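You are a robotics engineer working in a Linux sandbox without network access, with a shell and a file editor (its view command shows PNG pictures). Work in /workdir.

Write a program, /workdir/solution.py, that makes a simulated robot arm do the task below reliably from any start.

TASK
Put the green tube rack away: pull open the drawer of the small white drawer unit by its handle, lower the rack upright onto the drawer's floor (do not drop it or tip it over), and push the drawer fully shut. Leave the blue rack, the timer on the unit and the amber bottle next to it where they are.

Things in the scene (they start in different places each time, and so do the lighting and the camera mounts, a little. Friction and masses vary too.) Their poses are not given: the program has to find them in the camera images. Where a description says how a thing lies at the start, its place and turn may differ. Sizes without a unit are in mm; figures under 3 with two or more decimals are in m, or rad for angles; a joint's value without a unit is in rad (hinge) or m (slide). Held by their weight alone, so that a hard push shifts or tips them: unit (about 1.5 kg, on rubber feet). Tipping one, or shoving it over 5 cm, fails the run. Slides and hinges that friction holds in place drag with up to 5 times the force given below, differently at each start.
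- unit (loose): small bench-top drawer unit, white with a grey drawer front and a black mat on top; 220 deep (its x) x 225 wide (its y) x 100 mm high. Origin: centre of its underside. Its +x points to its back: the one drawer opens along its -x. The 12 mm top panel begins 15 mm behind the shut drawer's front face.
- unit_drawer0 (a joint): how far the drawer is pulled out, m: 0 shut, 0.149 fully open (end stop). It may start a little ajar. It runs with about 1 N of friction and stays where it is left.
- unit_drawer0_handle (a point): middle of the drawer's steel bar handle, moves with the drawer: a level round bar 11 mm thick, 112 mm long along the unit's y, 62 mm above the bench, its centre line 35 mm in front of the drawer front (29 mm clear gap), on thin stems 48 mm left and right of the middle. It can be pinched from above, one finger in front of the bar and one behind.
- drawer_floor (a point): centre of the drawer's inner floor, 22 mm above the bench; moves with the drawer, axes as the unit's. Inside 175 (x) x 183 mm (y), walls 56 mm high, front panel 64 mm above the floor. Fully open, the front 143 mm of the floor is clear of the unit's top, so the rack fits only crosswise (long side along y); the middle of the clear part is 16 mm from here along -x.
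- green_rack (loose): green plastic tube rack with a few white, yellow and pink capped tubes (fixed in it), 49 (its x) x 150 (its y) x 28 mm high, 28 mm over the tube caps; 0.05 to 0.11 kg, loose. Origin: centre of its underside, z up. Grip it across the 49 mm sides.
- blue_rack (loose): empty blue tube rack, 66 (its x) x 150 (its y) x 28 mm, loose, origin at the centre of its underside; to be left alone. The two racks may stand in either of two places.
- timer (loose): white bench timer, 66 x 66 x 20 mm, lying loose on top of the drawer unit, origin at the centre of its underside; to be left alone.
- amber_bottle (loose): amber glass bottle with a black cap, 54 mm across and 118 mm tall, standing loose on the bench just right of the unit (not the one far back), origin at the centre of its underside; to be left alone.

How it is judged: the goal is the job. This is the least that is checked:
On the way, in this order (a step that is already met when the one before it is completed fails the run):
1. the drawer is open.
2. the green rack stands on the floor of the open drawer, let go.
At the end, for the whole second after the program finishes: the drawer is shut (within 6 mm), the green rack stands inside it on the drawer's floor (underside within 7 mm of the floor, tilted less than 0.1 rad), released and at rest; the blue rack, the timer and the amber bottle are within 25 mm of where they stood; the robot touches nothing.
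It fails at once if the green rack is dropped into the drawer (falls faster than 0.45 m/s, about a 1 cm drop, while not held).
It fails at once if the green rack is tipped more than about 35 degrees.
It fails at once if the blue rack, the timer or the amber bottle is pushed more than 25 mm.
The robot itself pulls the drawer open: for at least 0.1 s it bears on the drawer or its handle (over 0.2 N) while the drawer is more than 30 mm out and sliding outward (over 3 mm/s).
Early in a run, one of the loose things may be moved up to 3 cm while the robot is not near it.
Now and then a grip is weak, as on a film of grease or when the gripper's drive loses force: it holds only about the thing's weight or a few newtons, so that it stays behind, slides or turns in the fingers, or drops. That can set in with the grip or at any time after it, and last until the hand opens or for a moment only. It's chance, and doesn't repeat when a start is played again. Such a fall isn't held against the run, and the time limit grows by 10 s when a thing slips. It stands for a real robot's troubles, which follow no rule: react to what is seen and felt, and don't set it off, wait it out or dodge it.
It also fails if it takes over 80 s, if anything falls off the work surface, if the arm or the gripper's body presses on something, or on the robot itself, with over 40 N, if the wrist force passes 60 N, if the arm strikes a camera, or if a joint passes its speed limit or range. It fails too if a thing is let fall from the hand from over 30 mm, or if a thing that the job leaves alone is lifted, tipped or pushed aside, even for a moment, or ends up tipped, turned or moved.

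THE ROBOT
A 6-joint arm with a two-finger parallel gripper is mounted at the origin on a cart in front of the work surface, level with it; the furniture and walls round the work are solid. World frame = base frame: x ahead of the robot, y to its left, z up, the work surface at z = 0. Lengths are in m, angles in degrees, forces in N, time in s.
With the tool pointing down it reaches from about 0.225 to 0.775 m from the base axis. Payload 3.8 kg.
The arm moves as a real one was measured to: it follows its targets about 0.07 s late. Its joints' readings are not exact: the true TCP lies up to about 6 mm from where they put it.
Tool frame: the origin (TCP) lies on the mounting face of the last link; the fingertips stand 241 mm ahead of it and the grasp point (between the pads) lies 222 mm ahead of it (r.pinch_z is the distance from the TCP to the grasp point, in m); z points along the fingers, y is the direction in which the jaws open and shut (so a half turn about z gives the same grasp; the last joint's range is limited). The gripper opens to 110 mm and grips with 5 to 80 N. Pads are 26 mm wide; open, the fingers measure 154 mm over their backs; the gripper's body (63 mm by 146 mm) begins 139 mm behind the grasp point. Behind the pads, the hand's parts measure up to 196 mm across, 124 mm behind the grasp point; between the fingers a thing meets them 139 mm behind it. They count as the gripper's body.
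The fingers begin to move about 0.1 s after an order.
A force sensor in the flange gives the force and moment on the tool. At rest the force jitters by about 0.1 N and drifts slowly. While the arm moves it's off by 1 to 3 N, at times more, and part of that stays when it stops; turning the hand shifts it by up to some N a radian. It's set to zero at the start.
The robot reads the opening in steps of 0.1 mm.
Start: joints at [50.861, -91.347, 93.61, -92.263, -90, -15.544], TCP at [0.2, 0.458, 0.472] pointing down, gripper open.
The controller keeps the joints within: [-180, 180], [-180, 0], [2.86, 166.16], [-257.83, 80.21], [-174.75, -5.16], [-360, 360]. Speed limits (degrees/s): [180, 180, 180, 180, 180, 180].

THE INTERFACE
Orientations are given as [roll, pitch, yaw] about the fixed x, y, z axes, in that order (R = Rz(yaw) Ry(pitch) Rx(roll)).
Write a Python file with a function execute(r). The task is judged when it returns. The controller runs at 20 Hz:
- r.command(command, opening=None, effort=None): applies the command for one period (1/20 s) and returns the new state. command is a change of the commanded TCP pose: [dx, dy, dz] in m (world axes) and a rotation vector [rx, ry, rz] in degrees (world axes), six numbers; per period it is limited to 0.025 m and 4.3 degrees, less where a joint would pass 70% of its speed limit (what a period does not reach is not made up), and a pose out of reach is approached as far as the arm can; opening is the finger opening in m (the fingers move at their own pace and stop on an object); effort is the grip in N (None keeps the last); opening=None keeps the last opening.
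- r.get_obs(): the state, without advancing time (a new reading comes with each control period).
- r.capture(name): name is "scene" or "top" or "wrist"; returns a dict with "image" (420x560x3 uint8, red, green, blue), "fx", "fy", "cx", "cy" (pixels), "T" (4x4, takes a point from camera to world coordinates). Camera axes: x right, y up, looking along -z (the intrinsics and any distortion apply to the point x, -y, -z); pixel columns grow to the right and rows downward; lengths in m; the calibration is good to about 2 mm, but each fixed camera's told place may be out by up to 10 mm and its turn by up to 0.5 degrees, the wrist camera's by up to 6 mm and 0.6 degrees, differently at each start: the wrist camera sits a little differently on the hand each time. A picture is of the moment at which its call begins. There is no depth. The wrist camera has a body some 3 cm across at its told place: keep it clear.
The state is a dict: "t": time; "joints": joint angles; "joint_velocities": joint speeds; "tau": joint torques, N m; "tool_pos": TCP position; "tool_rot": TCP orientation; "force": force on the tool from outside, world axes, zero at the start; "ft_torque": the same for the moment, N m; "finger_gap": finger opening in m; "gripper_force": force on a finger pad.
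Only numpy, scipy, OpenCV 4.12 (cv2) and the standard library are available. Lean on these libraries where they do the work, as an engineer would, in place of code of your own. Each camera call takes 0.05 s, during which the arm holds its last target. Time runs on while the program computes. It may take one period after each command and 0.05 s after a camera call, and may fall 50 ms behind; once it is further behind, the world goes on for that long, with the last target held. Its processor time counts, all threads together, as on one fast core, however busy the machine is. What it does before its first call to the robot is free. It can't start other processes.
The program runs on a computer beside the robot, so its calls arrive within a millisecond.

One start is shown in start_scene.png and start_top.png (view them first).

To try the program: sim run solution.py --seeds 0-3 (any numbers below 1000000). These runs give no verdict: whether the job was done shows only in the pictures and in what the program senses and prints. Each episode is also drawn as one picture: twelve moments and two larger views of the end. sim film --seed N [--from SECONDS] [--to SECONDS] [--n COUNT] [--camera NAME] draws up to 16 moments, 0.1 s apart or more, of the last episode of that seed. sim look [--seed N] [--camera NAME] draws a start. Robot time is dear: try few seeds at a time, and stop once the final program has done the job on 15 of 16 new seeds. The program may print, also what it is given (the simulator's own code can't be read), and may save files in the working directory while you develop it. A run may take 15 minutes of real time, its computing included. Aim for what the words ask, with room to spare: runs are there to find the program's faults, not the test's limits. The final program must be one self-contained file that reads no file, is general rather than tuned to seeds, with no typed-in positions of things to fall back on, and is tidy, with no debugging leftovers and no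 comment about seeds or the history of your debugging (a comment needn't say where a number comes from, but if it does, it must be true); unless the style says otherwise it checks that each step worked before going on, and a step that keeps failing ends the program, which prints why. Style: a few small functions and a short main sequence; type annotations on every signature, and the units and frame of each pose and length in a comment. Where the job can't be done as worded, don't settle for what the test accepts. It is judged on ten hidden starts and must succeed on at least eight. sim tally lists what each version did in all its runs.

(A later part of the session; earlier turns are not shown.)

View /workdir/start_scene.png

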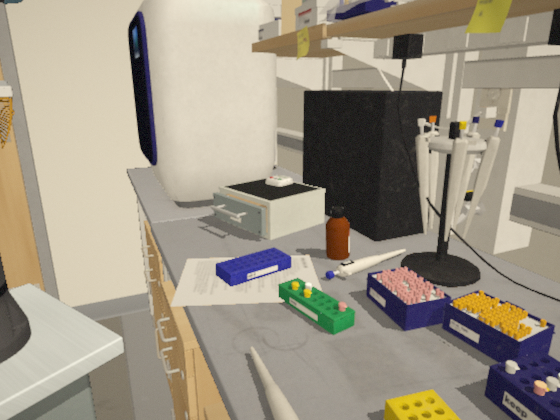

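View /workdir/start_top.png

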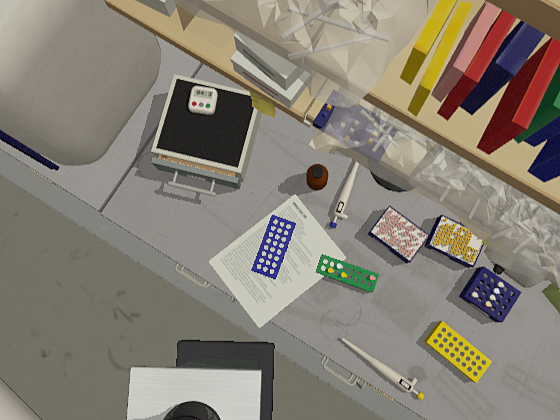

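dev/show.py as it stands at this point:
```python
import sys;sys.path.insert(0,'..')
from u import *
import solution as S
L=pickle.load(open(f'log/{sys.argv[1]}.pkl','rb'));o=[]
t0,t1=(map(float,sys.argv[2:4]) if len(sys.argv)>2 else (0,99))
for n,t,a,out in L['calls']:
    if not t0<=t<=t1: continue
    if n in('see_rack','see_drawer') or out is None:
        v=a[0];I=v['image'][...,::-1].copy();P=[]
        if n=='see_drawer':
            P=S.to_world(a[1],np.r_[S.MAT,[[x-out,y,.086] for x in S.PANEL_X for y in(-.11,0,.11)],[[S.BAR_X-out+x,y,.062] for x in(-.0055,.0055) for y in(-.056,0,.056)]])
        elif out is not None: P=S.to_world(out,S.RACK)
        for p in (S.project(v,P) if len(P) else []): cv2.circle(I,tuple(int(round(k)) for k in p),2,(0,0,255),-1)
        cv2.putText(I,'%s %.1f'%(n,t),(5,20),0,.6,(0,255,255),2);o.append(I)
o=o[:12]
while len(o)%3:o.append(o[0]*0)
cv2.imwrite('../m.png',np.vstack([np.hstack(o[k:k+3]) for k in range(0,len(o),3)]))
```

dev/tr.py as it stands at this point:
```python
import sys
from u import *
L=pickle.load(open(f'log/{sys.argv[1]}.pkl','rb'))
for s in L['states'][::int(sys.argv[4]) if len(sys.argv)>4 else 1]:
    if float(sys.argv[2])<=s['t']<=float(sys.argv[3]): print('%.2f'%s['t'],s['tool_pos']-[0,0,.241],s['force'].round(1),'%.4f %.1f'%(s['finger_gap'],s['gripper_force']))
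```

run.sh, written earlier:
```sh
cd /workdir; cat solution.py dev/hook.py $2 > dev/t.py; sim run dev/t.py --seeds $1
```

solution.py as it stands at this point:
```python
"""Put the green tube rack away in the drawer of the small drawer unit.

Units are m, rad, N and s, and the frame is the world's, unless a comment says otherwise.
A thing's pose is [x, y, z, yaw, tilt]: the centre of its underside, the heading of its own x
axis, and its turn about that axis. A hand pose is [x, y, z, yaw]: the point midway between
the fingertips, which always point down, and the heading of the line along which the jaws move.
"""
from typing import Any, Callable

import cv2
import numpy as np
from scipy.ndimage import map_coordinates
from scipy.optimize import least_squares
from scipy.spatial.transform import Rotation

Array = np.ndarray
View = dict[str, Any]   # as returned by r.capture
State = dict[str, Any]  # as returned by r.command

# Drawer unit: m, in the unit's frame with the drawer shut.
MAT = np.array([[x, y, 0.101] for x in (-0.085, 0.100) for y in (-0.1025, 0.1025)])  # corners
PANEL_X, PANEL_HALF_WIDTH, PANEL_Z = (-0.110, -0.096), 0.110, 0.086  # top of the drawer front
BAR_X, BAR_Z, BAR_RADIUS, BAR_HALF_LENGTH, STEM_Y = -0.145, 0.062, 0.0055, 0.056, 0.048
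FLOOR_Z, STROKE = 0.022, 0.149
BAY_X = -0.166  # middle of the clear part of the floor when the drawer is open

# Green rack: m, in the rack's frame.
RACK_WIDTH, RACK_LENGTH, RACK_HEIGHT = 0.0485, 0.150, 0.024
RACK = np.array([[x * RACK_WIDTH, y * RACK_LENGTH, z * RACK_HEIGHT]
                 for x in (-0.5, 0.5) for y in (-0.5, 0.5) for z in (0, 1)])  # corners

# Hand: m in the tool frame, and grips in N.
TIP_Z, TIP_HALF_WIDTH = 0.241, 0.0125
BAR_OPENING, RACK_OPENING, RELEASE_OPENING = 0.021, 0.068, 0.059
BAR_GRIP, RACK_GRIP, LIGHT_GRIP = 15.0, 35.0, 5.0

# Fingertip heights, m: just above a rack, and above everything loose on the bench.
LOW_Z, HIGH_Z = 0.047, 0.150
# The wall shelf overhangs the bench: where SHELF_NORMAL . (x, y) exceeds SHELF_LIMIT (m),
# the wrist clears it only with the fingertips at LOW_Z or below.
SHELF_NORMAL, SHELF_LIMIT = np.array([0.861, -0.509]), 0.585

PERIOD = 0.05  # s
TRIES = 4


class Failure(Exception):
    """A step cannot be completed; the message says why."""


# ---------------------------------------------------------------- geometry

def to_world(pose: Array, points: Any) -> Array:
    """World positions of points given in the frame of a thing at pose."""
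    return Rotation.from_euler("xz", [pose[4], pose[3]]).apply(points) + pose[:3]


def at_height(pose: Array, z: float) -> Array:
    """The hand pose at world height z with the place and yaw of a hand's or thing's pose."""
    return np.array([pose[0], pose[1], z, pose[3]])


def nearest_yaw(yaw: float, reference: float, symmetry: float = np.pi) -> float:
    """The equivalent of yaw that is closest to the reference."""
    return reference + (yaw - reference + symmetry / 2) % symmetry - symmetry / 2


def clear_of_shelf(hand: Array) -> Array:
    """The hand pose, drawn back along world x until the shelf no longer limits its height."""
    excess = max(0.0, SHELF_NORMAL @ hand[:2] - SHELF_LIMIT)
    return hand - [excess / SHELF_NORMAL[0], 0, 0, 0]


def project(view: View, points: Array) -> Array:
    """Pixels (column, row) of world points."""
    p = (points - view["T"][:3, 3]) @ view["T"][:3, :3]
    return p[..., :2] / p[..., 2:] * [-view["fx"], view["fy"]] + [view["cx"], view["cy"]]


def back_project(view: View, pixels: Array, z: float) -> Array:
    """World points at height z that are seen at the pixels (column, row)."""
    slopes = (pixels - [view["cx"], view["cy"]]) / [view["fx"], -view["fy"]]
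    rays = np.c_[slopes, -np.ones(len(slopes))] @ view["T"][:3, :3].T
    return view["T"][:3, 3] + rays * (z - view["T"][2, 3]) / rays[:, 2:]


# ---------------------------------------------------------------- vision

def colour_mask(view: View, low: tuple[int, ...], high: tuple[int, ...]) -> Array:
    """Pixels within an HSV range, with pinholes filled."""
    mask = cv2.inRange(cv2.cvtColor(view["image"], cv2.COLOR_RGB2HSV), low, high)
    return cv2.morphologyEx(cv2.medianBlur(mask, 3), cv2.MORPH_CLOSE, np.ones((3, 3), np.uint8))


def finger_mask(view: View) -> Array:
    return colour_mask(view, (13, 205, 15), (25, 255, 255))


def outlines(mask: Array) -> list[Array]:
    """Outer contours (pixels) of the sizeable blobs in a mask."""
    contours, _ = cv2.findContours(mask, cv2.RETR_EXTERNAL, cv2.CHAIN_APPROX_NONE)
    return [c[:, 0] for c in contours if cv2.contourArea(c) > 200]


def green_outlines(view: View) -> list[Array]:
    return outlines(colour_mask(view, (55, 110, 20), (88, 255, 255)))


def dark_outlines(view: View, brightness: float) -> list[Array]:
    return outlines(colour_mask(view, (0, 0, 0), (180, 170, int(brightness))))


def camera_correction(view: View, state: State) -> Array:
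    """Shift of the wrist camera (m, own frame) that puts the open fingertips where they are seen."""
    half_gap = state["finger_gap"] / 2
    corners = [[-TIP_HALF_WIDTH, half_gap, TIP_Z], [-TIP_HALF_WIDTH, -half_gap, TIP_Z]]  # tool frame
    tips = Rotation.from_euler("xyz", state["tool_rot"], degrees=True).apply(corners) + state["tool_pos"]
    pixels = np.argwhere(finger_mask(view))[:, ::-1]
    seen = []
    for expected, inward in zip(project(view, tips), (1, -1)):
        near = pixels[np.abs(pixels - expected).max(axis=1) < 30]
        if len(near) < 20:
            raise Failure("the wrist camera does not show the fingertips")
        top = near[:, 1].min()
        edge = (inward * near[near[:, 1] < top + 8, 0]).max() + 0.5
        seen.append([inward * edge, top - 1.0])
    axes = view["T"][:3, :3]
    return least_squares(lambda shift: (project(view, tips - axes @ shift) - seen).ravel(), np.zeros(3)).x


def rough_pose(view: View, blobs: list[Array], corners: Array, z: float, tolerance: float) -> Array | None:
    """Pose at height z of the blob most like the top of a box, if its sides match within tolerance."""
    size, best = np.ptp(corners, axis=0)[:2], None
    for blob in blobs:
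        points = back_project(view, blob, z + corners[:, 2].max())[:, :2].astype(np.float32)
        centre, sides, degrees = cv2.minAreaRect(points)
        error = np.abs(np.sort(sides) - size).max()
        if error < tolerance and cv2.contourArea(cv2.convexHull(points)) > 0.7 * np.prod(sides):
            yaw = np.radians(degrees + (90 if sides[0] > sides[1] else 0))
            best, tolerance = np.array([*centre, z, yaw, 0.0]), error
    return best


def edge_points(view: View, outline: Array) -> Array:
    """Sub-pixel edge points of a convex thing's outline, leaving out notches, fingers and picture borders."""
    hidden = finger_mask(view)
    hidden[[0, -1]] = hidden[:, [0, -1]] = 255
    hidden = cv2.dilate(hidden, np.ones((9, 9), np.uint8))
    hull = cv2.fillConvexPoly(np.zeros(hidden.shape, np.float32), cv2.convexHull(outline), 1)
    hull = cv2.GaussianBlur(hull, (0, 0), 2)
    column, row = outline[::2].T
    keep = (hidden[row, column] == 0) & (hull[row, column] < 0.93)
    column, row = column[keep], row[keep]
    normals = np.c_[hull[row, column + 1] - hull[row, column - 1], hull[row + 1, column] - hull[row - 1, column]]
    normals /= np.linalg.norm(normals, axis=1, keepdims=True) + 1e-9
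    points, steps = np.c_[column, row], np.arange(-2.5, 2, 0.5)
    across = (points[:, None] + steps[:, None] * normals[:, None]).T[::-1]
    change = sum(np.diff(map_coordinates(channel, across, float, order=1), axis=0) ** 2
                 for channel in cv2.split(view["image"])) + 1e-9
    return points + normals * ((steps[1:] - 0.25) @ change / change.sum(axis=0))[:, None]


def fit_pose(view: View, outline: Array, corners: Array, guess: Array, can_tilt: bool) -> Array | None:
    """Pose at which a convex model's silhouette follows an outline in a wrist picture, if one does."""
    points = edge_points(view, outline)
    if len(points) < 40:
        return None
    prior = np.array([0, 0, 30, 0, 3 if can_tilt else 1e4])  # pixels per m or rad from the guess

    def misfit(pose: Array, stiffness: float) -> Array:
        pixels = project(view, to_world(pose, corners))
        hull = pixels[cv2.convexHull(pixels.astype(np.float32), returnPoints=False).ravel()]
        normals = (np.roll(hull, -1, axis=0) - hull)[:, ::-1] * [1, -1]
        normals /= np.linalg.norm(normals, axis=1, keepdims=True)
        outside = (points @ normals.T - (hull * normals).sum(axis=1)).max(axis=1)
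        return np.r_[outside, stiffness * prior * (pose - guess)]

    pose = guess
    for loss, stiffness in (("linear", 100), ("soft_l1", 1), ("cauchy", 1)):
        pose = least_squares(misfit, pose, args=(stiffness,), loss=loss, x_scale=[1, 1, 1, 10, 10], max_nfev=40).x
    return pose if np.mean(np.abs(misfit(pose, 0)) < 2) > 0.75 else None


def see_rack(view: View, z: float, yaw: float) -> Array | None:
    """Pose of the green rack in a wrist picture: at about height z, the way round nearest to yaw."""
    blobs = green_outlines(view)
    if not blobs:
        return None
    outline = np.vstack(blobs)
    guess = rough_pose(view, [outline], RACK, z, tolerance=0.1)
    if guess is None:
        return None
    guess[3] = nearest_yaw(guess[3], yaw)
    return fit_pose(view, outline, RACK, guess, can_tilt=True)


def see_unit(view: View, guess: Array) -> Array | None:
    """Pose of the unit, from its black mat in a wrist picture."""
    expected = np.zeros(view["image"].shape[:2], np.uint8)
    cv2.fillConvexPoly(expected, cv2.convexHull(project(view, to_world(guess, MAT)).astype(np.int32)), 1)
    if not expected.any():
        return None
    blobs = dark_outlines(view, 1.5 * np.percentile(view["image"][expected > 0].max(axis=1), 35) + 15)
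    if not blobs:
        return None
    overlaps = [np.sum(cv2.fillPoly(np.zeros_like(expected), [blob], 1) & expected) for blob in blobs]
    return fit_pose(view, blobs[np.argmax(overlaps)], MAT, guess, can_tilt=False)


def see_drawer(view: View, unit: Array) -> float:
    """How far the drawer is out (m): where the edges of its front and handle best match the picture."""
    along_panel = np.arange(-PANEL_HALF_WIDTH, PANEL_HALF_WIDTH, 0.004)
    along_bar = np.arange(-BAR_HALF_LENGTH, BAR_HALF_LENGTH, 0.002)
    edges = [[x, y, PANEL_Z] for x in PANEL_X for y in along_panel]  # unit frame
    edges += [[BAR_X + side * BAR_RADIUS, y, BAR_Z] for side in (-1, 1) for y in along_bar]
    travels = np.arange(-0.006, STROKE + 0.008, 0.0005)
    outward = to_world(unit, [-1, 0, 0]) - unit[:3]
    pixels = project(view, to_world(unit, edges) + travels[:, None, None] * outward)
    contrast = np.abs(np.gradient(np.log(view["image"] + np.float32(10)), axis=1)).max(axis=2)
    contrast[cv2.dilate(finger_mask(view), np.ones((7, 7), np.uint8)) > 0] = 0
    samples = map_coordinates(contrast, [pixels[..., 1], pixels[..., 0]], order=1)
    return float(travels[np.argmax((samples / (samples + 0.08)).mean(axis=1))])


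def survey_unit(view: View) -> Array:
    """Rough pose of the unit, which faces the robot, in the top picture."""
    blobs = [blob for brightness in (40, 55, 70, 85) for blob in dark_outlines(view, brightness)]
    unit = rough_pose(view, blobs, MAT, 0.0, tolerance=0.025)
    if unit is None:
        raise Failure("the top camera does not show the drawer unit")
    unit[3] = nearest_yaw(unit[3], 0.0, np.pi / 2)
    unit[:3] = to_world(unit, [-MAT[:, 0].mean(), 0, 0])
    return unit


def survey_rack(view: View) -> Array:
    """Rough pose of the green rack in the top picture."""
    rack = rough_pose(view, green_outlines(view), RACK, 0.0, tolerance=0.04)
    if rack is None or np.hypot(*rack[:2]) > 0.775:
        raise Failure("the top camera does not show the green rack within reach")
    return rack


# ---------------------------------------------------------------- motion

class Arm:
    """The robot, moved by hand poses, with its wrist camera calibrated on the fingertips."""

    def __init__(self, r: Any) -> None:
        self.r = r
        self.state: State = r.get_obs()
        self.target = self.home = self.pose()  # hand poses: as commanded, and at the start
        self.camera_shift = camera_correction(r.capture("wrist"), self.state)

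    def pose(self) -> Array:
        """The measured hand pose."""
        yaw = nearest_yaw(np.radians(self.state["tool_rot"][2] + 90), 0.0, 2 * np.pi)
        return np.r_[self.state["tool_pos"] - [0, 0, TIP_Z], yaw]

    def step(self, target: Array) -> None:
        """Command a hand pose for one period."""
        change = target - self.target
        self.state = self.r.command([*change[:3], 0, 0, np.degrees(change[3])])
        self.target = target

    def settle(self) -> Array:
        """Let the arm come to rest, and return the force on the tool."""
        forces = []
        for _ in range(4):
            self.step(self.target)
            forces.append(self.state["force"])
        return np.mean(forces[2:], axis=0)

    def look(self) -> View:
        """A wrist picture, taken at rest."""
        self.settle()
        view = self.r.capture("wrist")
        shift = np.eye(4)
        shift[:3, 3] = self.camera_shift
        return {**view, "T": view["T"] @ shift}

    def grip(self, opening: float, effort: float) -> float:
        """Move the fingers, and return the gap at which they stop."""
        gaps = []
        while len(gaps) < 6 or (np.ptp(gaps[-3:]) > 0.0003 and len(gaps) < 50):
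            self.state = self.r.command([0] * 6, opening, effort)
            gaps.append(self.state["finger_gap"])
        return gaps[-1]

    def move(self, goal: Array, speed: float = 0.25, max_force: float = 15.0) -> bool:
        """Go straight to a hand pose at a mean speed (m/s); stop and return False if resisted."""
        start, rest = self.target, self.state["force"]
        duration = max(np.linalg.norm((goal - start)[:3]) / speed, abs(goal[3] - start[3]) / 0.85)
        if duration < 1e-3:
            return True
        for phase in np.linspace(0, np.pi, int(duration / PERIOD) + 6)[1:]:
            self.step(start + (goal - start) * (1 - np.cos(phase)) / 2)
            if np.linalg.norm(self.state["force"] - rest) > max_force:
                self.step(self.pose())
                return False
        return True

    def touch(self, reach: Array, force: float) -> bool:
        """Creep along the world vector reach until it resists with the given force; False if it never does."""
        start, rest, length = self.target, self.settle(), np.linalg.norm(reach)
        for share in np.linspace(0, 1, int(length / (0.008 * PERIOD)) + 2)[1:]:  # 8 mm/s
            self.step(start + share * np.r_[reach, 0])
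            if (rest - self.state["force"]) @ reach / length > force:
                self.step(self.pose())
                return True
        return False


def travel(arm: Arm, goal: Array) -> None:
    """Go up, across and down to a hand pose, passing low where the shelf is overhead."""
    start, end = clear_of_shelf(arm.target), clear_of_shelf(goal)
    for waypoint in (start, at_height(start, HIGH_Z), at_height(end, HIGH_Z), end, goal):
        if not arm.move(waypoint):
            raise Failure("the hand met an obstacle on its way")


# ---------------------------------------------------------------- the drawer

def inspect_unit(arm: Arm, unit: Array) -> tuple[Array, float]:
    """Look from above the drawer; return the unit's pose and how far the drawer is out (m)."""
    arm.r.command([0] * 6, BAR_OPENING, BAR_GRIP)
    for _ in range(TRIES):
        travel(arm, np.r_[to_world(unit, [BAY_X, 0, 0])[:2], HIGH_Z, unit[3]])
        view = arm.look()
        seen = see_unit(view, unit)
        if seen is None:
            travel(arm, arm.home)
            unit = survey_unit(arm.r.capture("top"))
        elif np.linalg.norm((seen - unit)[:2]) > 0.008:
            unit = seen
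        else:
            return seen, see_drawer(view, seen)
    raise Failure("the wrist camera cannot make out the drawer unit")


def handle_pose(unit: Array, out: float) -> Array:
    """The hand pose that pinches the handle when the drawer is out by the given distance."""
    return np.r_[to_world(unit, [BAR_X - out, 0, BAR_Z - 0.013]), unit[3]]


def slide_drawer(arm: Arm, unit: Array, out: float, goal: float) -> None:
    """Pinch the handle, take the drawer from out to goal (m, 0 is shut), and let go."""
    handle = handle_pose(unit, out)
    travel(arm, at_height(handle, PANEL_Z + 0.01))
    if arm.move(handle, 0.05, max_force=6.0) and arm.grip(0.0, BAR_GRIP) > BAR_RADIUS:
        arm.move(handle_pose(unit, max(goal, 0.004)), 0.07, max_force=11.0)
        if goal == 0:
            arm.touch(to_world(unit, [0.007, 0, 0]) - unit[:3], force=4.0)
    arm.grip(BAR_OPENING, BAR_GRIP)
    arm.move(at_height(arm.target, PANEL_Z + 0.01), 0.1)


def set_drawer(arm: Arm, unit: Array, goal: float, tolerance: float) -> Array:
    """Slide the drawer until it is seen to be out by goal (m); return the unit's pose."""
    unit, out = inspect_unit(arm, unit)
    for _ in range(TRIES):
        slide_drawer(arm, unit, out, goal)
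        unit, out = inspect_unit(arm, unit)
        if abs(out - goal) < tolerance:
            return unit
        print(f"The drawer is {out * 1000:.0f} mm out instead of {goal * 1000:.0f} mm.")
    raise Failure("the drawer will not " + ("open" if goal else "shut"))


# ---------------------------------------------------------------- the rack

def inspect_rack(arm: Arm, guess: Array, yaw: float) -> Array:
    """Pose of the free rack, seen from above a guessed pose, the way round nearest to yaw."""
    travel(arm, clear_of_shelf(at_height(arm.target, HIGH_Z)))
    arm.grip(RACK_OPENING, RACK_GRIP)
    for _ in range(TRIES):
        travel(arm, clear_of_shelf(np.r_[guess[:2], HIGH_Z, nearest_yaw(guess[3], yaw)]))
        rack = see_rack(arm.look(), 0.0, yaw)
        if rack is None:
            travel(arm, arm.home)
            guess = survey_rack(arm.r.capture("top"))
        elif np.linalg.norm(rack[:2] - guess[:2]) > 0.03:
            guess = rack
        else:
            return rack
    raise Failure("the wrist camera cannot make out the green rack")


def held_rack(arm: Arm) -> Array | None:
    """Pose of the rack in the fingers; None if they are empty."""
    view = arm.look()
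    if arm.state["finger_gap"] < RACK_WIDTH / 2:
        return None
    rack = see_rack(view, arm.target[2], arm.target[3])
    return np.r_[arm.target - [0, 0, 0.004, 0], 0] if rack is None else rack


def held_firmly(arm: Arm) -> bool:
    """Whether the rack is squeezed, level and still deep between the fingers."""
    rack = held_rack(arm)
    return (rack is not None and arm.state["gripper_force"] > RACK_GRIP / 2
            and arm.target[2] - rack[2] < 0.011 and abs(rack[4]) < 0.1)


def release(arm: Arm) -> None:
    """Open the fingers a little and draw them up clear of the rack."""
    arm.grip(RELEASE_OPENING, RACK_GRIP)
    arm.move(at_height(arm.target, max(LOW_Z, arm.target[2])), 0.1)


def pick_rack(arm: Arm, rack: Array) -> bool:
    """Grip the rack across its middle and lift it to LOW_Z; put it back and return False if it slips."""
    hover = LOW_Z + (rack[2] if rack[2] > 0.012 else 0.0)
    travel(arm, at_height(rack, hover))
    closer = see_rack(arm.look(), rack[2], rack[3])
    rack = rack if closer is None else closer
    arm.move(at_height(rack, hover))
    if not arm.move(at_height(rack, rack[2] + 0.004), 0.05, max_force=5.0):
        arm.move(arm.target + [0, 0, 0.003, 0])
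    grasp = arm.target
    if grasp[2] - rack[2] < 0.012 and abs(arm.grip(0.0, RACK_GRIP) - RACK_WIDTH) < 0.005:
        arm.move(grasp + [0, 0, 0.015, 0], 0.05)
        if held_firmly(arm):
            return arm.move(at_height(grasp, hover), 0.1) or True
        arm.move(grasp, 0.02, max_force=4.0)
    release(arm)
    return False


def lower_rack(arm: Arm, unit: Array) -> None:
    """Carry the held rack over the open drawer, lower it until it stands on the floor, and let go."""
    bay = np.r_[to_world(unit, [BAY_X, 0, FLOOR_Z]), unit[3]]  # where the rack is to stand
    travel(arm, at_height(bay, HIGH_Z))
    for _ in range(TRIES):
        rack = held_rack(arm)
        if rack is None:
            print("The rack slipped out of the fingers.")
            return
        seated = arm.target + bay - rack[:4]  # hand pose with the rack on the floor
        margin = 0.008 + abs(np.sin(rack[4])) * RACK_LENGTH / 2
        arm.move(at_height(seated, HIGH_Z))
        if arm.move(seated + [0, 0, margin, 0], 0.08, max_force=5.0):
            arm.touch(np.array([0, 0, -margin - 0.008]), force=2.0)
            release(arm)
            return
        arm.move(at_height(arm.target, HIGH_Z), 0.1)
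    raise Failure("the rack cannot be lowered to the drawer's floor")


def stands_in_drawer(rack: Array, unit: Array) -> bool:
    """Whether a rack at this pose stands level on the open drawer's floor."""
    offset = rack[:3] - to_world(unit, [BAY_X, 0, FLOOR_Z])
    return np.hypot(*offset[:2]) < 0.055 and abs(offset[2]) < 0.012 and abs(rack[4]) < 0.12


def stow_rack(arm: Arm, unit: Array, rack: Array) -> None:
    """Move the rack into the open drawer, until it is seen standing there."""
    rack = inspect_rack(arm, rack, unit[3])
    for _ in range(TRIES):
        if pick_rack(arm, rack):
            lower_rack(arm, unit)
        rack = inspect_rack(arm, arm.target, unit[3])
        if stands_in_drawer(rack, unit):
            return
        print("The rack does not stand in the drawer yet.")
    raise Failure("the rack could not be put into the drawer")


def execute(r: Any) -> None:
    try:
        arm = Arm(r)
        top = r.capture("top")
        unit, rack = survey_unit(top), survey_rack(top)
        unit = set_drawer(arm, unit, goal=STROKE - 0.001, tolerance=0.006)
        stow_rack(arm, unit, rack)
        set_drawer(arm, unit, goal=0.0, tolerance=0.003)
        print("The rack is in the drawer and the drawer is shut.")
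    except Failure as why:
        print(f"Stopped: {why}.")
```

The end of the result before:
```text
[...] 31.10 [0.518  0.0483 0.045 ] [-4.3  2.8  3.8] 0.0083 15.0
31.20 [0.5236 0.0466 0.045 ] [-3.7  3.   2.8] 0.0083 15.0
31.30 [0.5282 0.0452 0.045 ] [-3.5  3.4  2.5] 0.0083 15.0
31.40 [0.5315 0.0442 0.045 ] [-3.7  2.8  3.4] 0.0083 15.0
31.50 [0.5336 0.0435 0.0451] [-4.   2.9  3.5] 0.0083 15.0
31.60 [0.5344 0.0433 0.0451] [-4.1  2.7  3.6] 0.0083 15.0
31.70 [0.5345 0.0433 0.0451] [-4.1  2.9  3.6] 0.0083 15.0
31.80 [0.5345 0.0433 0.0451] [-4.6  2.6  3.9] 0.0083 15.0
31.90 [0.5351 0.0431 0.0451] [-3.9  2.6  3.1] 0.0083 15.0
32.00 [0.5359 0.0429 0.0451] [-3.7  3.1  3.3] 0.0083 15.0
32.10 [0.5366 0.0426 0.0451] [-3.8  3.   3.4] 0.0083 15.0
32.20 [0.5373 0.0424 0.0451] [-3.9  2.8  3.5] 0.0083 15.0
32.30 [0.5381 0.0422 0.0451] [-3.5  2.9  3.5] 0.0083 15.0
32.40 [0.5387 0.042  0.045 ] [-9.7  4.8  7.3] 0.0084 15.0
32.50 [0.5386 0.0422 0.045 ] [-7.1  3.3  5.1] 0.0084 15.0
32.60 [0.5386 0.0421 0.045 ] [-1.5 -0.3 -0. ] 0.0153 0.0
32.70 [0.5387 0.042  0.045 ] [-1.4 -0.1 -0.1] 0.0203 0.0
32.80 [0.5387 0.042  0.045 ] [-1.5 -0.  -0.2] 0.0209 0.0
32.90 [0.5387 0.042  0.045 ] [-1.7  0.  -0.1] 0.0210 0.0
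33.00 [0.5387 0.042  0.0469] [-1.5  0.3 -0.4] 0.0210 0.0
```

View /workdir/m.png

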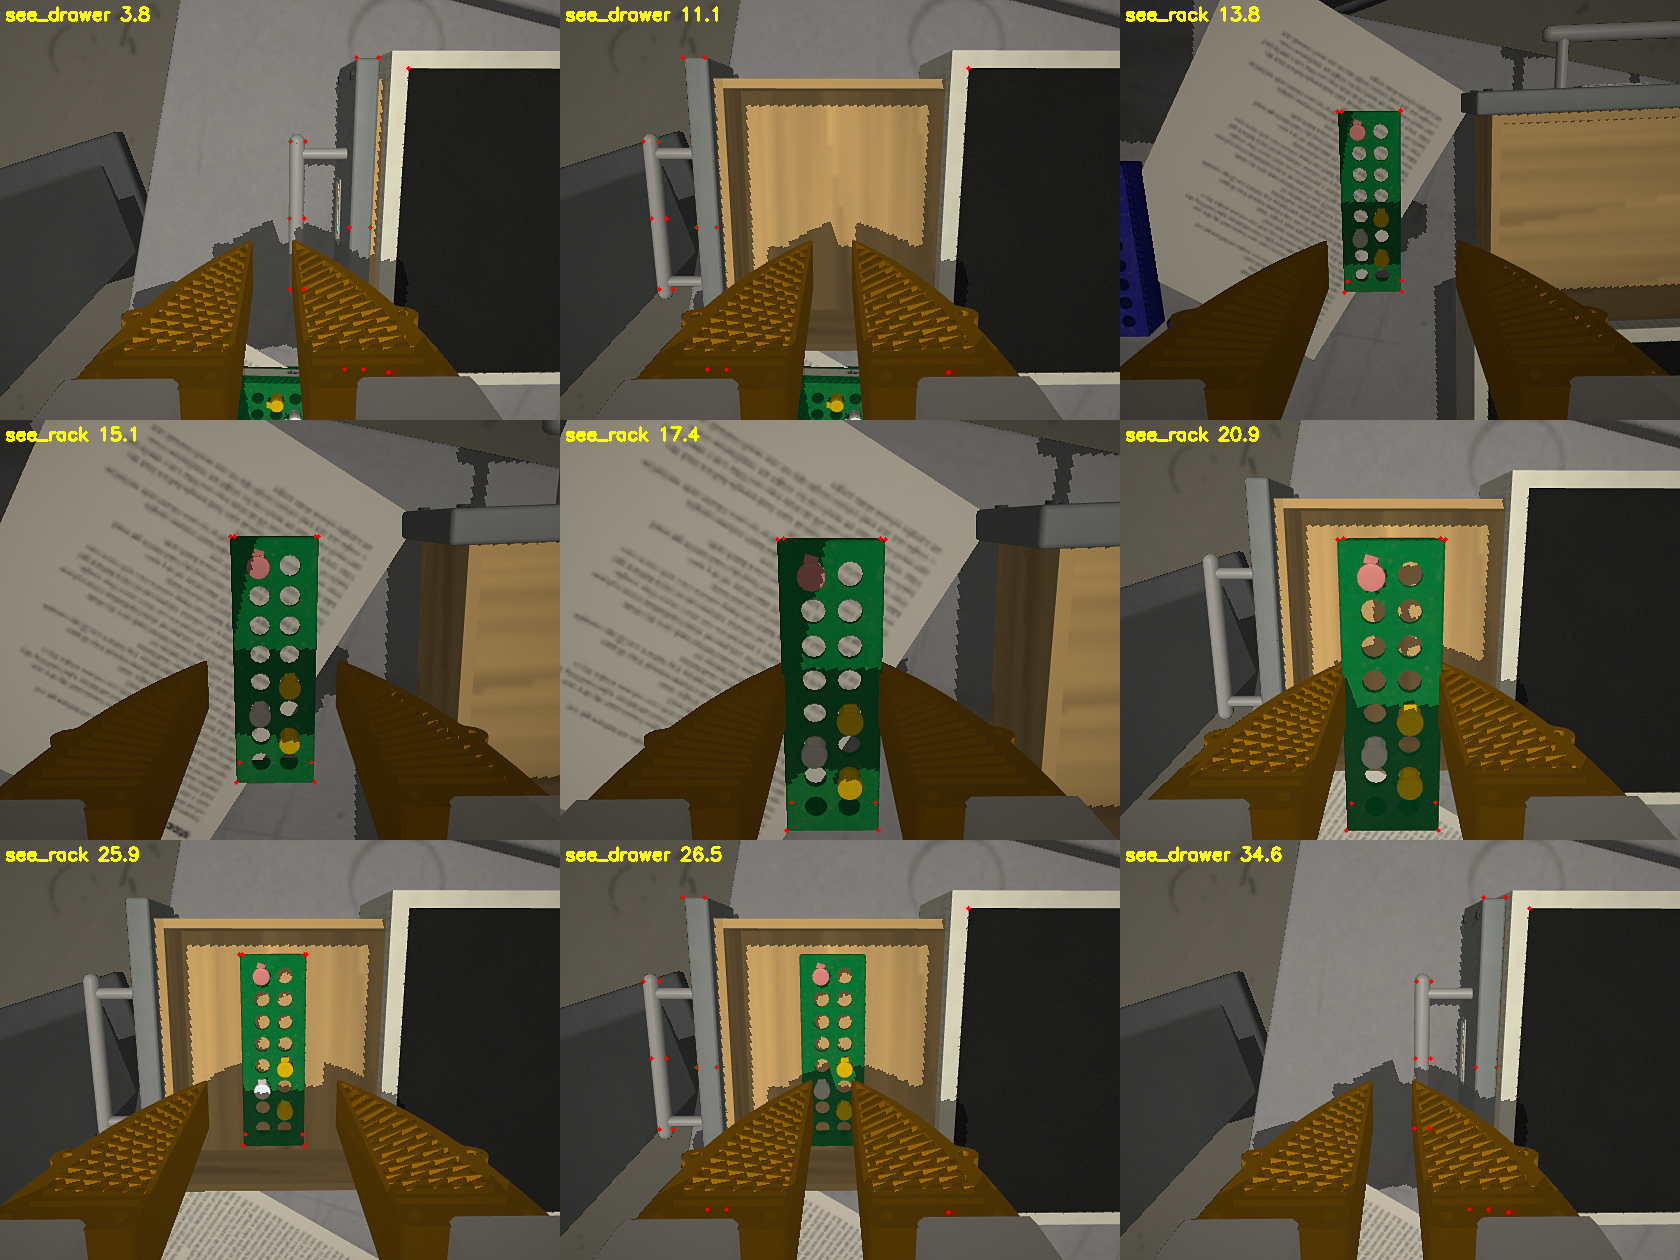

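```bash
cd /workdir; python3 - <<'E'
s=open('solution.py').read()
s=s.replace("(-0.1025, 0.1025)","(-0.1015, 0.1015)")
s=s.replace("= 0.021, 0.068, 0.059","= 0.020, 0.066, 0.057")
s=s.replace('''speed: float = 0.25, max_force: float = 15.0) -> bool:
        """Go straight to a hand pose at a mean speed (m/s); stop and return False if resisted."""
        start, rest = self.target, self.state["force"]
''','''speed: float = 0.2, max_force: float = BUMP_FORCE) -> bool:
        """Go straight to a hand pose at a mean speed (m/s); stop and return False if resisted."""
        start = self.target
        rest = self.settle() if max_force < BUMP_FORCE else self.state["force"]
''').replace("/ 0.85)","/ 0.8)")
s=s.replace("PERIOD = 0.05  # s\n","BUMP_FORCE = 20.0  # N: a change of force that free motion does not cause\nPERIOD = 0.05      # s\n")
a=s.index('def held_firmly');b=s.index('def execute')
s=s[:a]+'''def held_firmly(arm: Arm) -> bool:
    """Whether the rack is squeezed, level and still deep between the fingers."""
    rack = held_rack(arm)
    return (rack is not None and arm.state["gripper_force"] > RACK_GRIP / 2
            and arm.target[2] - rack[2] < GRASP_Z + 0.005 and abs(rack[4]) < 0.08)


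def set_down(arm: Arm, spot: Array) -> None:
    """From above, lower the held rack until it stands at spot [x, y, z, yaw], then let go."""
    above = arm.target
    for _ in range(TRIES):
        rack = held_rack(arm)
        if rack is None:
            print("The rack slipped out of the fingers.")
            return
        seated = above + spot - rack[:4]  # hand pose with the rack standing at the spot
        droop = abs(np.sin(rack[4])) * RACK_LENGTH / 2  # m by which one end hangs low
        near = at_height(seated, min(above[2], seated[2] + droop + 0.008))
        arm.move(at_height(seated, above[2]))
        if arm.move(near, 0.08, max_force=5.0):
            arm.touch(seated - [0, 0, 0.008, 0], force=2.0)
            if droop > 0.004:  # a light grip lets the rack swing level as it is pressed down
                arm.grip(0.0, LIGHT_GRIP)
                arm.touch(seated - [0, 0, 0.003, 0], force=4.0)
            arm.grip(RELEASE_OPENING, RACK_GRIP)
            arm.move(at_height(arm.target, max(above[2], LOW_Z)), 0.12)
            return
        arm.move(above, 0.1)
    raise Failure("something is in the way of setting the rack down")


def pick_up(arm: Arm, rack: Array) -> bool:
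    """Grip the rack across its middle and lift it; if the grip is poor, put it back and return False."""
    hover = LOW_Z + (rack[2] if rack[2] > 0.012 else 0.0)  # fingertip height
    travel(arm, at_height(rack, hover))
    closer = see_rack(arm.look(), rack[2], rack[3])
    rack = rack if closer is None else closer
    grasp = at_height(rack, rack[2] + GRASP_Z)
    arm.move(at_height(grasp, hover))
    if not arm.move(grasp, 0.05, max_force=5.0):
        arm.move(arm.target + [0, 0, 0.003, 0])
    if arm.target[2] > grasp[2] + 0.005 or abs(arm.grip(0.0, RACK_GRIP) - RACK_WIDTH) > 0.008:
        arm.grip(RACK_OPENING, RACK_GRIP)
        arm.move(at_height(grasp, hover), 0.1)
        return False
    for climb, goal in ((Arm.move, grasp + [0, 0, 0.012, 0]), (Arm.move, at_height(grasp, hover))):
        climb(arm, goal, 0.06)
        if not held_firmly(arm):
            set_down(arm, rack[:4])
            return False
    return True


def put_in_drawer(arm: Arm, unit: Array) -> None:
    """Carry the held rack over the open drawer, check where that is now, and set the rack on its floor."""
    travel(arm, at_height(bay_spot(unit), HIGH_Z))
    seen = see_unit(arm.look(), unit)
    set_down(arm, bay_spot(unit if seen is None else np.r_[seen[:2], unit[2], seen[3:]]))


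def stands_in_drawer(rack: Array, unit: Array) -> bool:
    """Whether a rack at this pose stands level on the open drawer's floor."""
    offset = rack[:4] - bay_spot(unit)
    return np.hypot(*offset[:2]) < 0.055 and abs(offset[2]) < 0.014 and abs(rack[4]) < 0.2


def stow_rack(arm: Arm, unit: Array, rack: Array) -> None:
    """Move the rack into the open drawer, until it is seen standing there."""
    rack = inspect_rack(arm, rack, unit[3])
    for _ in range(TRIES):
        if pick_up(arm, rack):
            put_in_drawer(arm, unit)
        rack = inspect_rack(arm, arm.target, unit[3])
        if stands_in_drawer(rack, unit):
            return
        print("The rack does not stand in the drawer yet.")
    raise Failure("the rack could not be put into the drawer")


'''+s[b:]
s=s.replace('''    for climb, goal in ((Arm.move, grasp + [0, 0, 0.012, 0]), (Arm.move, at_height(grasp, hover))):
        climb(arm, goal, 0.06)
''','''    for z in (grasp[2] + 0.012, hover):
        arm.move(at_height(grasp, z), 0.06)
''')
a=s.index('    def touch');b=s.index('def travel')
s=s[:a]+'''    def touch(self, limit: Array, force: float) -> None:
        """Creep at 8 mm/s towards a hand pose, stopping once something resists with the given force."""
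        start, rest, reach = self.target, self.settle(), (limit - self.target)[:3]
        length = np.linalg.norm(reach)
        for target in np.linspace(start, limit, int(length / (0.008 * PERIOD)) + 2)[1:]:
            self.step(target)
            if (rest - self.state["force"]) @ reach > force * length:
                self.step(self.pose())
                return


'''+s[b:]
s=s.replace("arm.touch(to_world(unit, [0.007, 0, 0]) - unit[:3], force=4.0)","arm.touch(handle_pose(unit, -0.003), force=4.0)")
s=s.replace("np.r_[to_world(unit, [BAY_X, 0, 0])[:2], HIGH_Z, unit[3]]","at_height(bay_spot(unit), HIGH_Z)")
s=s.replace('''def inspect_unit''','''def bay_spot(unit: Array) -> Array:
    """Where the rack is to stand in the open drawer: [x, y, z, yaw]."""
    return np.r_[to_world(unit, [BAY_X, 0, FLOOR_Z]), unit[3]]


def inspect_unit''')
s=s.replace("for z in (0, 1)])  # corners\n","for z in (0, 1)])  # corners\nGRASP_Z = 0.005  # height of the fingertips when gripping it\n")
s=s.replace('''    start, end = clear_of_shelf(arm.target), clear_of_shelf(goal)
    for waypoint in (start, at_height''','''    raised = at_height(arm.target, max(arm.target[2], LOW_Z))
    start, end = clear_of_shelf(raised), clear_of_shelf(goal)
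    for waypoint in (raised, start, at_height''')
s=s.replace("[0, 0, 0.004, 0], 0]","[0, 0, GRASP_Z, 0], 0]")
open('solution.py','w').write(s)
E
sed -i 's/pk<3/pk<6/' dev/hook.py; bash dev/run.sh 1-4
```

```text
seed 1: ran (39.6 s)
  peaks (forces smoothed over 0.04 s; joint_speed as a share of its limit): {'wrist_N': 11.9, 'joint_speed': 0.5}
  printed:
    0.1 camera_correction [ 0.0044  0.0021 -0.0006]
    0.1 survey_unit [ 0.6003  0.0436  0.     -0.1102  0.    ]
    0.1 survey_rack [ 0.42   -0.3646  0.      1.4175  0.    ]
    3.6 see_unit [ 0.6024  0.0308 -0.0023 -0.1152 -0.    ]
    4.2 see_unit [ 0.6025  0.0307 -0.0024 -0.1145 -0.    ]
    4.2 see_drawer 0.008000000000000012
    6.7 grip 0.008316 tip [0.4505 0.0482 0.0466] dF 1.5 gf 15.0
    11.8 see_unit [ 0.6024  0.0308 -0.0024 -0.115  -0.    ]
    11.8 see_drawer 0.14850000000000013
    14.6 move True tip [ 0.42   -0.3637  0.1499] dF 6.3 gf 0.0
    14.8 see_rack [ 0.4482 -0.3684 -0.0033  1.414  -0.0239]
    16.2 see_rack [ 0.4483 -0.3682 -0.0027  1.4143 -0.0144]
    18.1 grip 0.045540000000000004 tip [ 0.4483 -0.3682  0.0023] dF 0.6 gf 35.0
    18.7 see_rack [ 0.4482 -0.3684  0.0099  1.415  -0.013 ]
    18.7 held_firmly True tip [ 0.4483 -0.3682  0.0143] dF 1.1 gf 35.0
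    19.7 see_rack [ 0.4481 -0.3684  0.0425  1.416  -0.0144]
    19.7 held_firmly True tip [ 0.4483 -0.3682  0.0469] dF 0.8 gf 35.0
    23.0 see_unit [ 0.6025  0.0308 -0.0027 -0.1151 -0.    ]
    23.2 see_rack [ 0.4372  0.0499  0.1458 -0.1151 -0.0043]
    26.6 touch None tip [0.4379 0.0499 0.0245] dF 5.9 gf 35.0
    28.9 see_rack [ 0.4372  0.0489  0.0198 -0.1163  0.0153]
    29.5 see_unit [ 0.6024  0.0308 -0.0024 -0.1145  0.    ]
    29.5 see_drawer 0.14850000000000013
    32.5 grip 0.008316 tip [0.3108 0.0643 0.0467] dF 1.2 gf 15.0
    36.0 touch None tip [0.4597 0.0473 0.0466] dF 10.4 gf 15.0
    38.3 see_unit [ 0.6025  0.0307 -0.0025 -0.1146  0.    ]
    38.3 see_drawer -0.0004999999999999952
    The rack is in the drawer and the drawer is shut.
    /workdir/dev/log/17ad.pkl
seed 2: ran (39.15 s, 0.05 s of it while the program computed)
  peaks (forces smoothed over 0.04 s; joint_speed as a share of its limit): {'wrist_N': 10.36, 'joint_speed': 0.25}
  printed:
    0.1 camera_correction [-0.0008  0.0031  0.0016]
    0.1 survey_unit [ 0.6174  0.0127  0.     -0.2832  0.    ]
    0.1 survey_rack [ 0.5772 -0.2118  0.      2.5007  0.    ]
    3.6 see_unit [ 0.6027  0.0071 -0.0014 -0.2938 -0.    ]
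    4.2 see_unit [ 0.6025  0.0068 -0.0015 -0.2936 -0.    ]
    4.2 see_drawer 0.015500000000000019
    6.7 grip 0.008316 tip [0.4489 0.0532 0.0475] dF 1.0 gf 15.0
    11.7 see_unit [ 0.6024  0.0073 -0.0014 -0.2971 -0.    ]
    11.7 see_drawer 0.14700000000000013
    14.1 see_rack [ 0.578  -0.206  -0.004  -0.6579 -0.0626]
    15.7 see_rack [ 0.5782 -0.205  -0.0031 -0.6539 -0.0404]
    17.6 grip 0.045672000000000004 tip [ 0.5782 -0.205   0.0019] dF 0.6 gf 35.0
    18.3 see_rack [ 0.5781 -0.2046  0.0098 -0.6545 -0.0276]
    18.3 held_firmly True tip [ 0.5782 -0.205   0.0139] dF 1.0 gf 35.0
    19.4 see_rack [ 0.5781 -0.2047  0.0428 -0.6546 -0.0248]
    19.4 held_firmly True tip [ 0.5782 -0.205   0.0469] dF 0.6 gf 35.0
    22.3 see_unit [ 0.6024  0.0075 -0.0011 -0.2967 -0.    ]
    22.6 see_rack [ 0.4436  0.0562  0.1463 -0.2979 -0.0232]
    26.2 touch None tip [0.4437 0.0557 0.0239] dF 7.5 gf 35.0
    28.6 see_rack [ 0.4442  0.0553  0.0206 -0.2966 -0.0236]
    29.1 see_unit [ 0.6024  0.0075 -0.0012 -0.2963 -0.    ]
    29.1 see_drawer 0.14650000000000013
    32.1 grip 0.008316 tip [0.3236 0.0926 0.0477] dF 1.8 gf 15.0
    35.5 touch None tip [0.4647 0.05   0.0477] dF 7.7 gf 15.0
    37.8 see_unit [ 0.6024  0.0071 -0.0012 -0.2943 -0.    ]
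    37.8 see_drawer 5.204170427930421e-18
    The rack is in the drawer and the drawer is shut.
    /workdir/dev/log/46b0.pkl
seed 3: ran (48.5 s)
  peaks (forces smoothed over 0.04 s; joint_speed as a share of its limit): {'wrist_N': 9.31, 'joint_speed': 0.25}
  printed:
    0.1 camera_correction [ 0.0006 -0.0003 -0.0028]
    0.1 survey_unit [ 0.7192 -0.0365  0.     -0.1791  0.    ]
    0.1 survey_rack [ 0.4598 -0.1526  0.      1.72    0.    ]
    4.2 see_unit [ 0.7136 -0.031  -0.0025 -0.1892 -0.    ]
    4.2 see_drawer 0.029000000000000033
    6.7 grip 0.008316 tip [0.5427 0.0018 0.0465] dF 1.0 gf 15.0
    11.6 see_unit [ 0.7134 -0.0308 -0.0024 -0.189  -0.    ]
    11.6 see_drawer 0.14800000000000013
    14.1 see_rack [ 0.4742 -0.1516 -0.0032 -1.4326 -0.0415]
    15.3 see_rack [ 0.4748 -0.1519 -0.0024 -1.4313 -0.0409]
    16.7 move False tip [ 0.4748 -0.1522  0.0095] dF 6.5 gf 1.9
    19.1 see_rack [ 0.4743 -0.1515 -0.0029 -1.431  -0.0557]
    The rack does not stand in the drawer yet.
    20.4 see_rack [ 0.4748 -0.1519 -0.0023 -1.4314 -0.0435]
    21.7 move False tip [ 0.4748 -0.1521  0.0095] dF 5.1 gf 1.7
    24.1 see_rack [ 0.4741 -0.1515 -0.0032 -1.431  -0.0475]
    The rack does not stand in the drawer yet.
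    25.4 see_rack [ 0.4747 -0.152  -0.0024 -1.4315 -0.041 ]
    27.2 grip 0.045540000000000004 tip [ 0.4748 -0.152   0.0027] dF 2.4 gf 35.0
    27.9 see_rack [ 0.4748 -0.1521  0.01   -1.4314 -0.0329]
    27.9 held_firmly True tip [ 0.4747 -0.152   0.0145] dF 0.4 gf 35.0
    28.9 see_rack [ 0.4748 -0.1521  0.0423 -1.4315 -0.0333]
    28.9 held_firmly True tip [ 0.4747 -0.152   0.047 ] dF 0.9 gf 35.0
    31.7 see_unit [ 0.7134 -0.0308 -0.0028 -0.1938 -0.    ]
    31.9 see_rack [ 0.5504  0.0006  0.1453 -0.1888 -0.0353]
    35.6 touch None tip [0.5504 0.001  0.0247] dF 6.1 gf 35.0
    38.0 see_rack [ 0.5496  0.0005  0.0189 -0.1938 -0.0332]
    38.5 see_unit [ 0.7133 -0.031  -0.0026 -0.194  -0.    ]
    38.5 see_drawer 0.15000000000000013
    41.5 grip 0.008316 tip [0.4239 0.0259 0.0464] dF 3.4 gf 15.0
    44.0 move True tip [ 0.5668 -0.0019  0.0464] dF 7.0 gf 15.0
    45.0 touch None tip [ 0.5716 -0.0028  0.0463] dF 8.1 gf 15.0
    47.2 see_unit [ 0.7128 -0.0309 -0.0025 -0.1941 -0.    ]
    47.2 see_drawer -0.0004999999999999952
    The rack is in the drawer and the drawer is shut.
    /workdir/dev/log/56d7.pkl
seed 4: ran (39.25 s, 0.05 s of it while the program computed)
  peaks (forces smoothed over 0.04 s; joint_speed as a share of its limit): {'wrist_N': 9.71, 'joint_speed': 0.24}
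  printed:
    0.1 camera_correction [ 0.0003 -0.0029  0.0038]
    0.1 survey_unit [ 0.6247  0.0342  0.     -0.2926  0.    ]
    0.1 survey_rack [ 0.3361 -0.3333  0.      2.4574  0.    ]
    3.6 see_unit [ 0.6275  0.0326 -0.0019 -0.2848 -0.    ]
    3.6 see_drawer 0.028000000000000032
    6.0 grip 0.008316 tip [0.4615 0.0812 0.0471] dF 0.4 gf 15.0
    10.9 see_unit [ 0.6275  0.0325 -0.0021 -0.2859 -0.    ]
    10.9 see_drawer 0.14850000000000013
    14.1 see_rack [ 0.3581 -0.3458 -0.0035 -0.6795 -0.0284]
    15.4 see_rack [ 0.3588 -0.3454 -0.0025 -0.6789 -0.0289]
    17.3 grip 0.045672000000000004 tip [ 0.3588 -0.3454  0.0025] dF 0.8 gf 35.0
    17.9 see_rack [ 0.3588 -0.3451  0.0099 -0.6777 -0.0229]
    17.9 held_firmly True tip [ 0.3588 -0.3454  0.0144] dF 1.0 gf 35.0
    18.9 see_rack [ 0.3588 -0.3451  0.0425 -0.6777 -0.023 ]
    18.9 held_firmly True tip [ 0.3588 -0.3454  0.0469] dF 0.7 gf 35.0
    22.4 see_unit [ 0.6275  0.0327 -0.0022 -0.2866 -0.    ]
    22.6 see_rack [ 0.4681  0.0797  0.1456 -0.2843 -0.0242]
    26.2 touch None tip [0.4684 0.0793 0.0243] dF 7.2 gf 35.0
    28.6 see_rack [ 0.4678  0.0787  0.0194 -0.2875 -0.0386]
    29.1 see_unit [ 0.6275  0.0327 -0.002  -0.2854 -0.    ]
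    29.1 see_drawer 0.14800000000000013
    32.1 grip 0.008316 tip [0.3463 0.1152 0.0471] dF 0.7 gf 15.0
    35.6 touch None tip [0.4896 0.0733 0.0469] dF 8.5 gf 15.0
    37.9 see_unit [ 0.6275  0.0326 -0.0021 -0.2855 -0.    ]
    37.9 see_drawer -0.0004999999999999952
    The rack is in the drawer and the drawer is shut.
    /workdir/dev/log/95ab.pkl
seed 1 drawn, picture: /workdir/pics/film_7_1.png
seed 2 drawn, picture: /workdir/pics/film_7_2.png
seed 3 drawn, picture: /workdir/pics/film_7_3.png
seed 4 drawn, picture: /workdir/pics/film_7_4.png
4 run
```

```bash
cd /workdir/dev; python3 show.py 56d7 11 30; python3 tr.py 56d7 16.2 17.1; python3 tr.py 56d7 26.4 27.3;  sim film --seed 3 --from 16.2 --to 17 --n 4 --camera wrist
```

View /workdir/m.png

```text
16.20 [ 0.4748 -0.1519  0.0374] [ 0.4 -1.3  0.1] 0.0660 0.0
16.25 [ 0.4748 -0.1519  0.0347] [ 0.1 -1.4  1. ] 0.0660 0.0
16.30 [ 0.4748 -0.1519  0.0317] [ 0.3 -1.7  0.6] 0.0660 0.0
16.35 [ 0.4748 -0.1519  0.0287] [ 0.1 -2.  -0.5] 0.0660 0.0
16.40 [ 0.4748 -0.1519  0.0255] [-0.6 -2.   0. ] 0.0660 0.0
16.45 [ 0.4748 -0.1519  0.0224] [-0.4 -1.2 -0.1] 0.0660 0.0
16.50 [ 0.4748 -0.1519  0.0193] [-0.3 -1.5 -0.3] 0.0660 0.2
16.55 [ 0.4748 -0.1519  0.0164] [ 0.5 -3.8  0.1] 0.0660 1.2
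16.60 [ 0.4748 -0.152   0.0137] [-0.1 -4.2  1.8] 0.0660 2.1
16.65 [ 0.4748 -0.1521  0.0112] [-1.2 -4.9  4.4] 0.0660 2.9
16.70 [ 0.4748 -0.1522  0.0095] [-0.8 -5.7 -0.5] 0.0660 1.9
16.75 [ 0.4747 -0.1522  0.0103] [ 1.1 -4.7  1.1] 0.0660 1.9
16.80 [ 0.4749 -0.1523  0.0116] [ 0.2 -4.   0.2] 0.0660 1.4
16.85 [ 0.4749 -0.1523  0.0123] [ 0.4 -3.5 -1.8] 0.0660 1.0
16.90 [ 0.4748 -0.1522  0.0131] [-0.  -1.7 -0.9] 0.0660 0.5
16.95 [ 0.4748 -0.1522  0.0138] [-0.4 -1.3 -0.6] 0.0660 0.3
17.00 [ 0.4748 -0.1522  0.0142] [ 0.1 -1.3 -0.6] 0.0660 0.2
17.05 [ 0.4748 -0.1522  0.0143] [ 0.1 -1.2 -0.8] 0.0660 0.2
17.10 [ 0.4748 -0.1522  0.0143] [ 0.4 -1.5 -0.9] 0.0660 0.2
26.40 [ 0.4747 -0.152   0.0255] [ 1.1 -1.8 -0.3] 0.0660 0.0
26.45 [ 0.4747 -0.152   0.0224] [ 0.7 -0.5 -0.7] 0.0660 0.0
26.50 [ 0.4747 -0.152   0.0193] [-0.2 -0.7 -0.8] 0.0660 0.0
26.55 [ 0.4747 -0.152   0.0163] [ 0.5 -1.7 -0.3] 0.0660 0.0
26.60 [ 0.4747 -0.152   0.0134] [ 0.7 -2.2  0.5] 0.0660 0.2
26.65 [ 0.4747 -0.152   0.011 ] [ 1.1 -2.7  0.7] 0.0660 1.2
26.70 [ 0.4749 -0.152   0.0089] [ 3.1 -2.2  1.8] 0.0660 1.7
26.75 [ 0.4749 -0.152   0.0068] [ 2.5 -2.1  0.5] 0.0660 1.2
26.80 [ 0.4749 -0.152   0.0052] [ 3.2 -2.4  1.2] 0.0660 1.6
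26.85 [ 0.4749 -0.152   0.004 ] [ 2.9 -2.   1. ] 0.0660 1.4
26.90 [ 0.4749 -0.152   0.0032] [ 2.8 -2.4  1.3] 0.0660 1.5
26.95 [ 0.4749 -0.152   0.0029] [ 3.2 -2.1  1.4] 0.0660 1.5
27.00 [ 0.4749 -0.152   0.0028] [ 3.2 -2.2  1.8] 0.0660 1.4
27.05 [ 0.4748 -0.152   0.0027] [ 2.3 -1.2  0.6] 0.0569 0.8
27.10 [ 0.4748 -0.152   0.0027] [ 0.8 -1.3  1.1] 0.0455 35.0
27.15 [ 0.4748 -0.152   0.0027] [ 0.9 -1.6  0.7] 0.0455 35.0
27.20 [ 0.4748 -0.152   0.0027] [ 0.6 -1.7  0.5] 0.0455 35.0
27.25 [ 0.4748 -0.152   0.0027] [ 0.7 -1.6 -1. ] 0.0455 35.0
27.30 [ 0.4747 -0.152   0.0029] [-0.2 -1.7 -1.9] 0.0455 35.0
picture: /workdir/dev/pics/part_0_3.png
```

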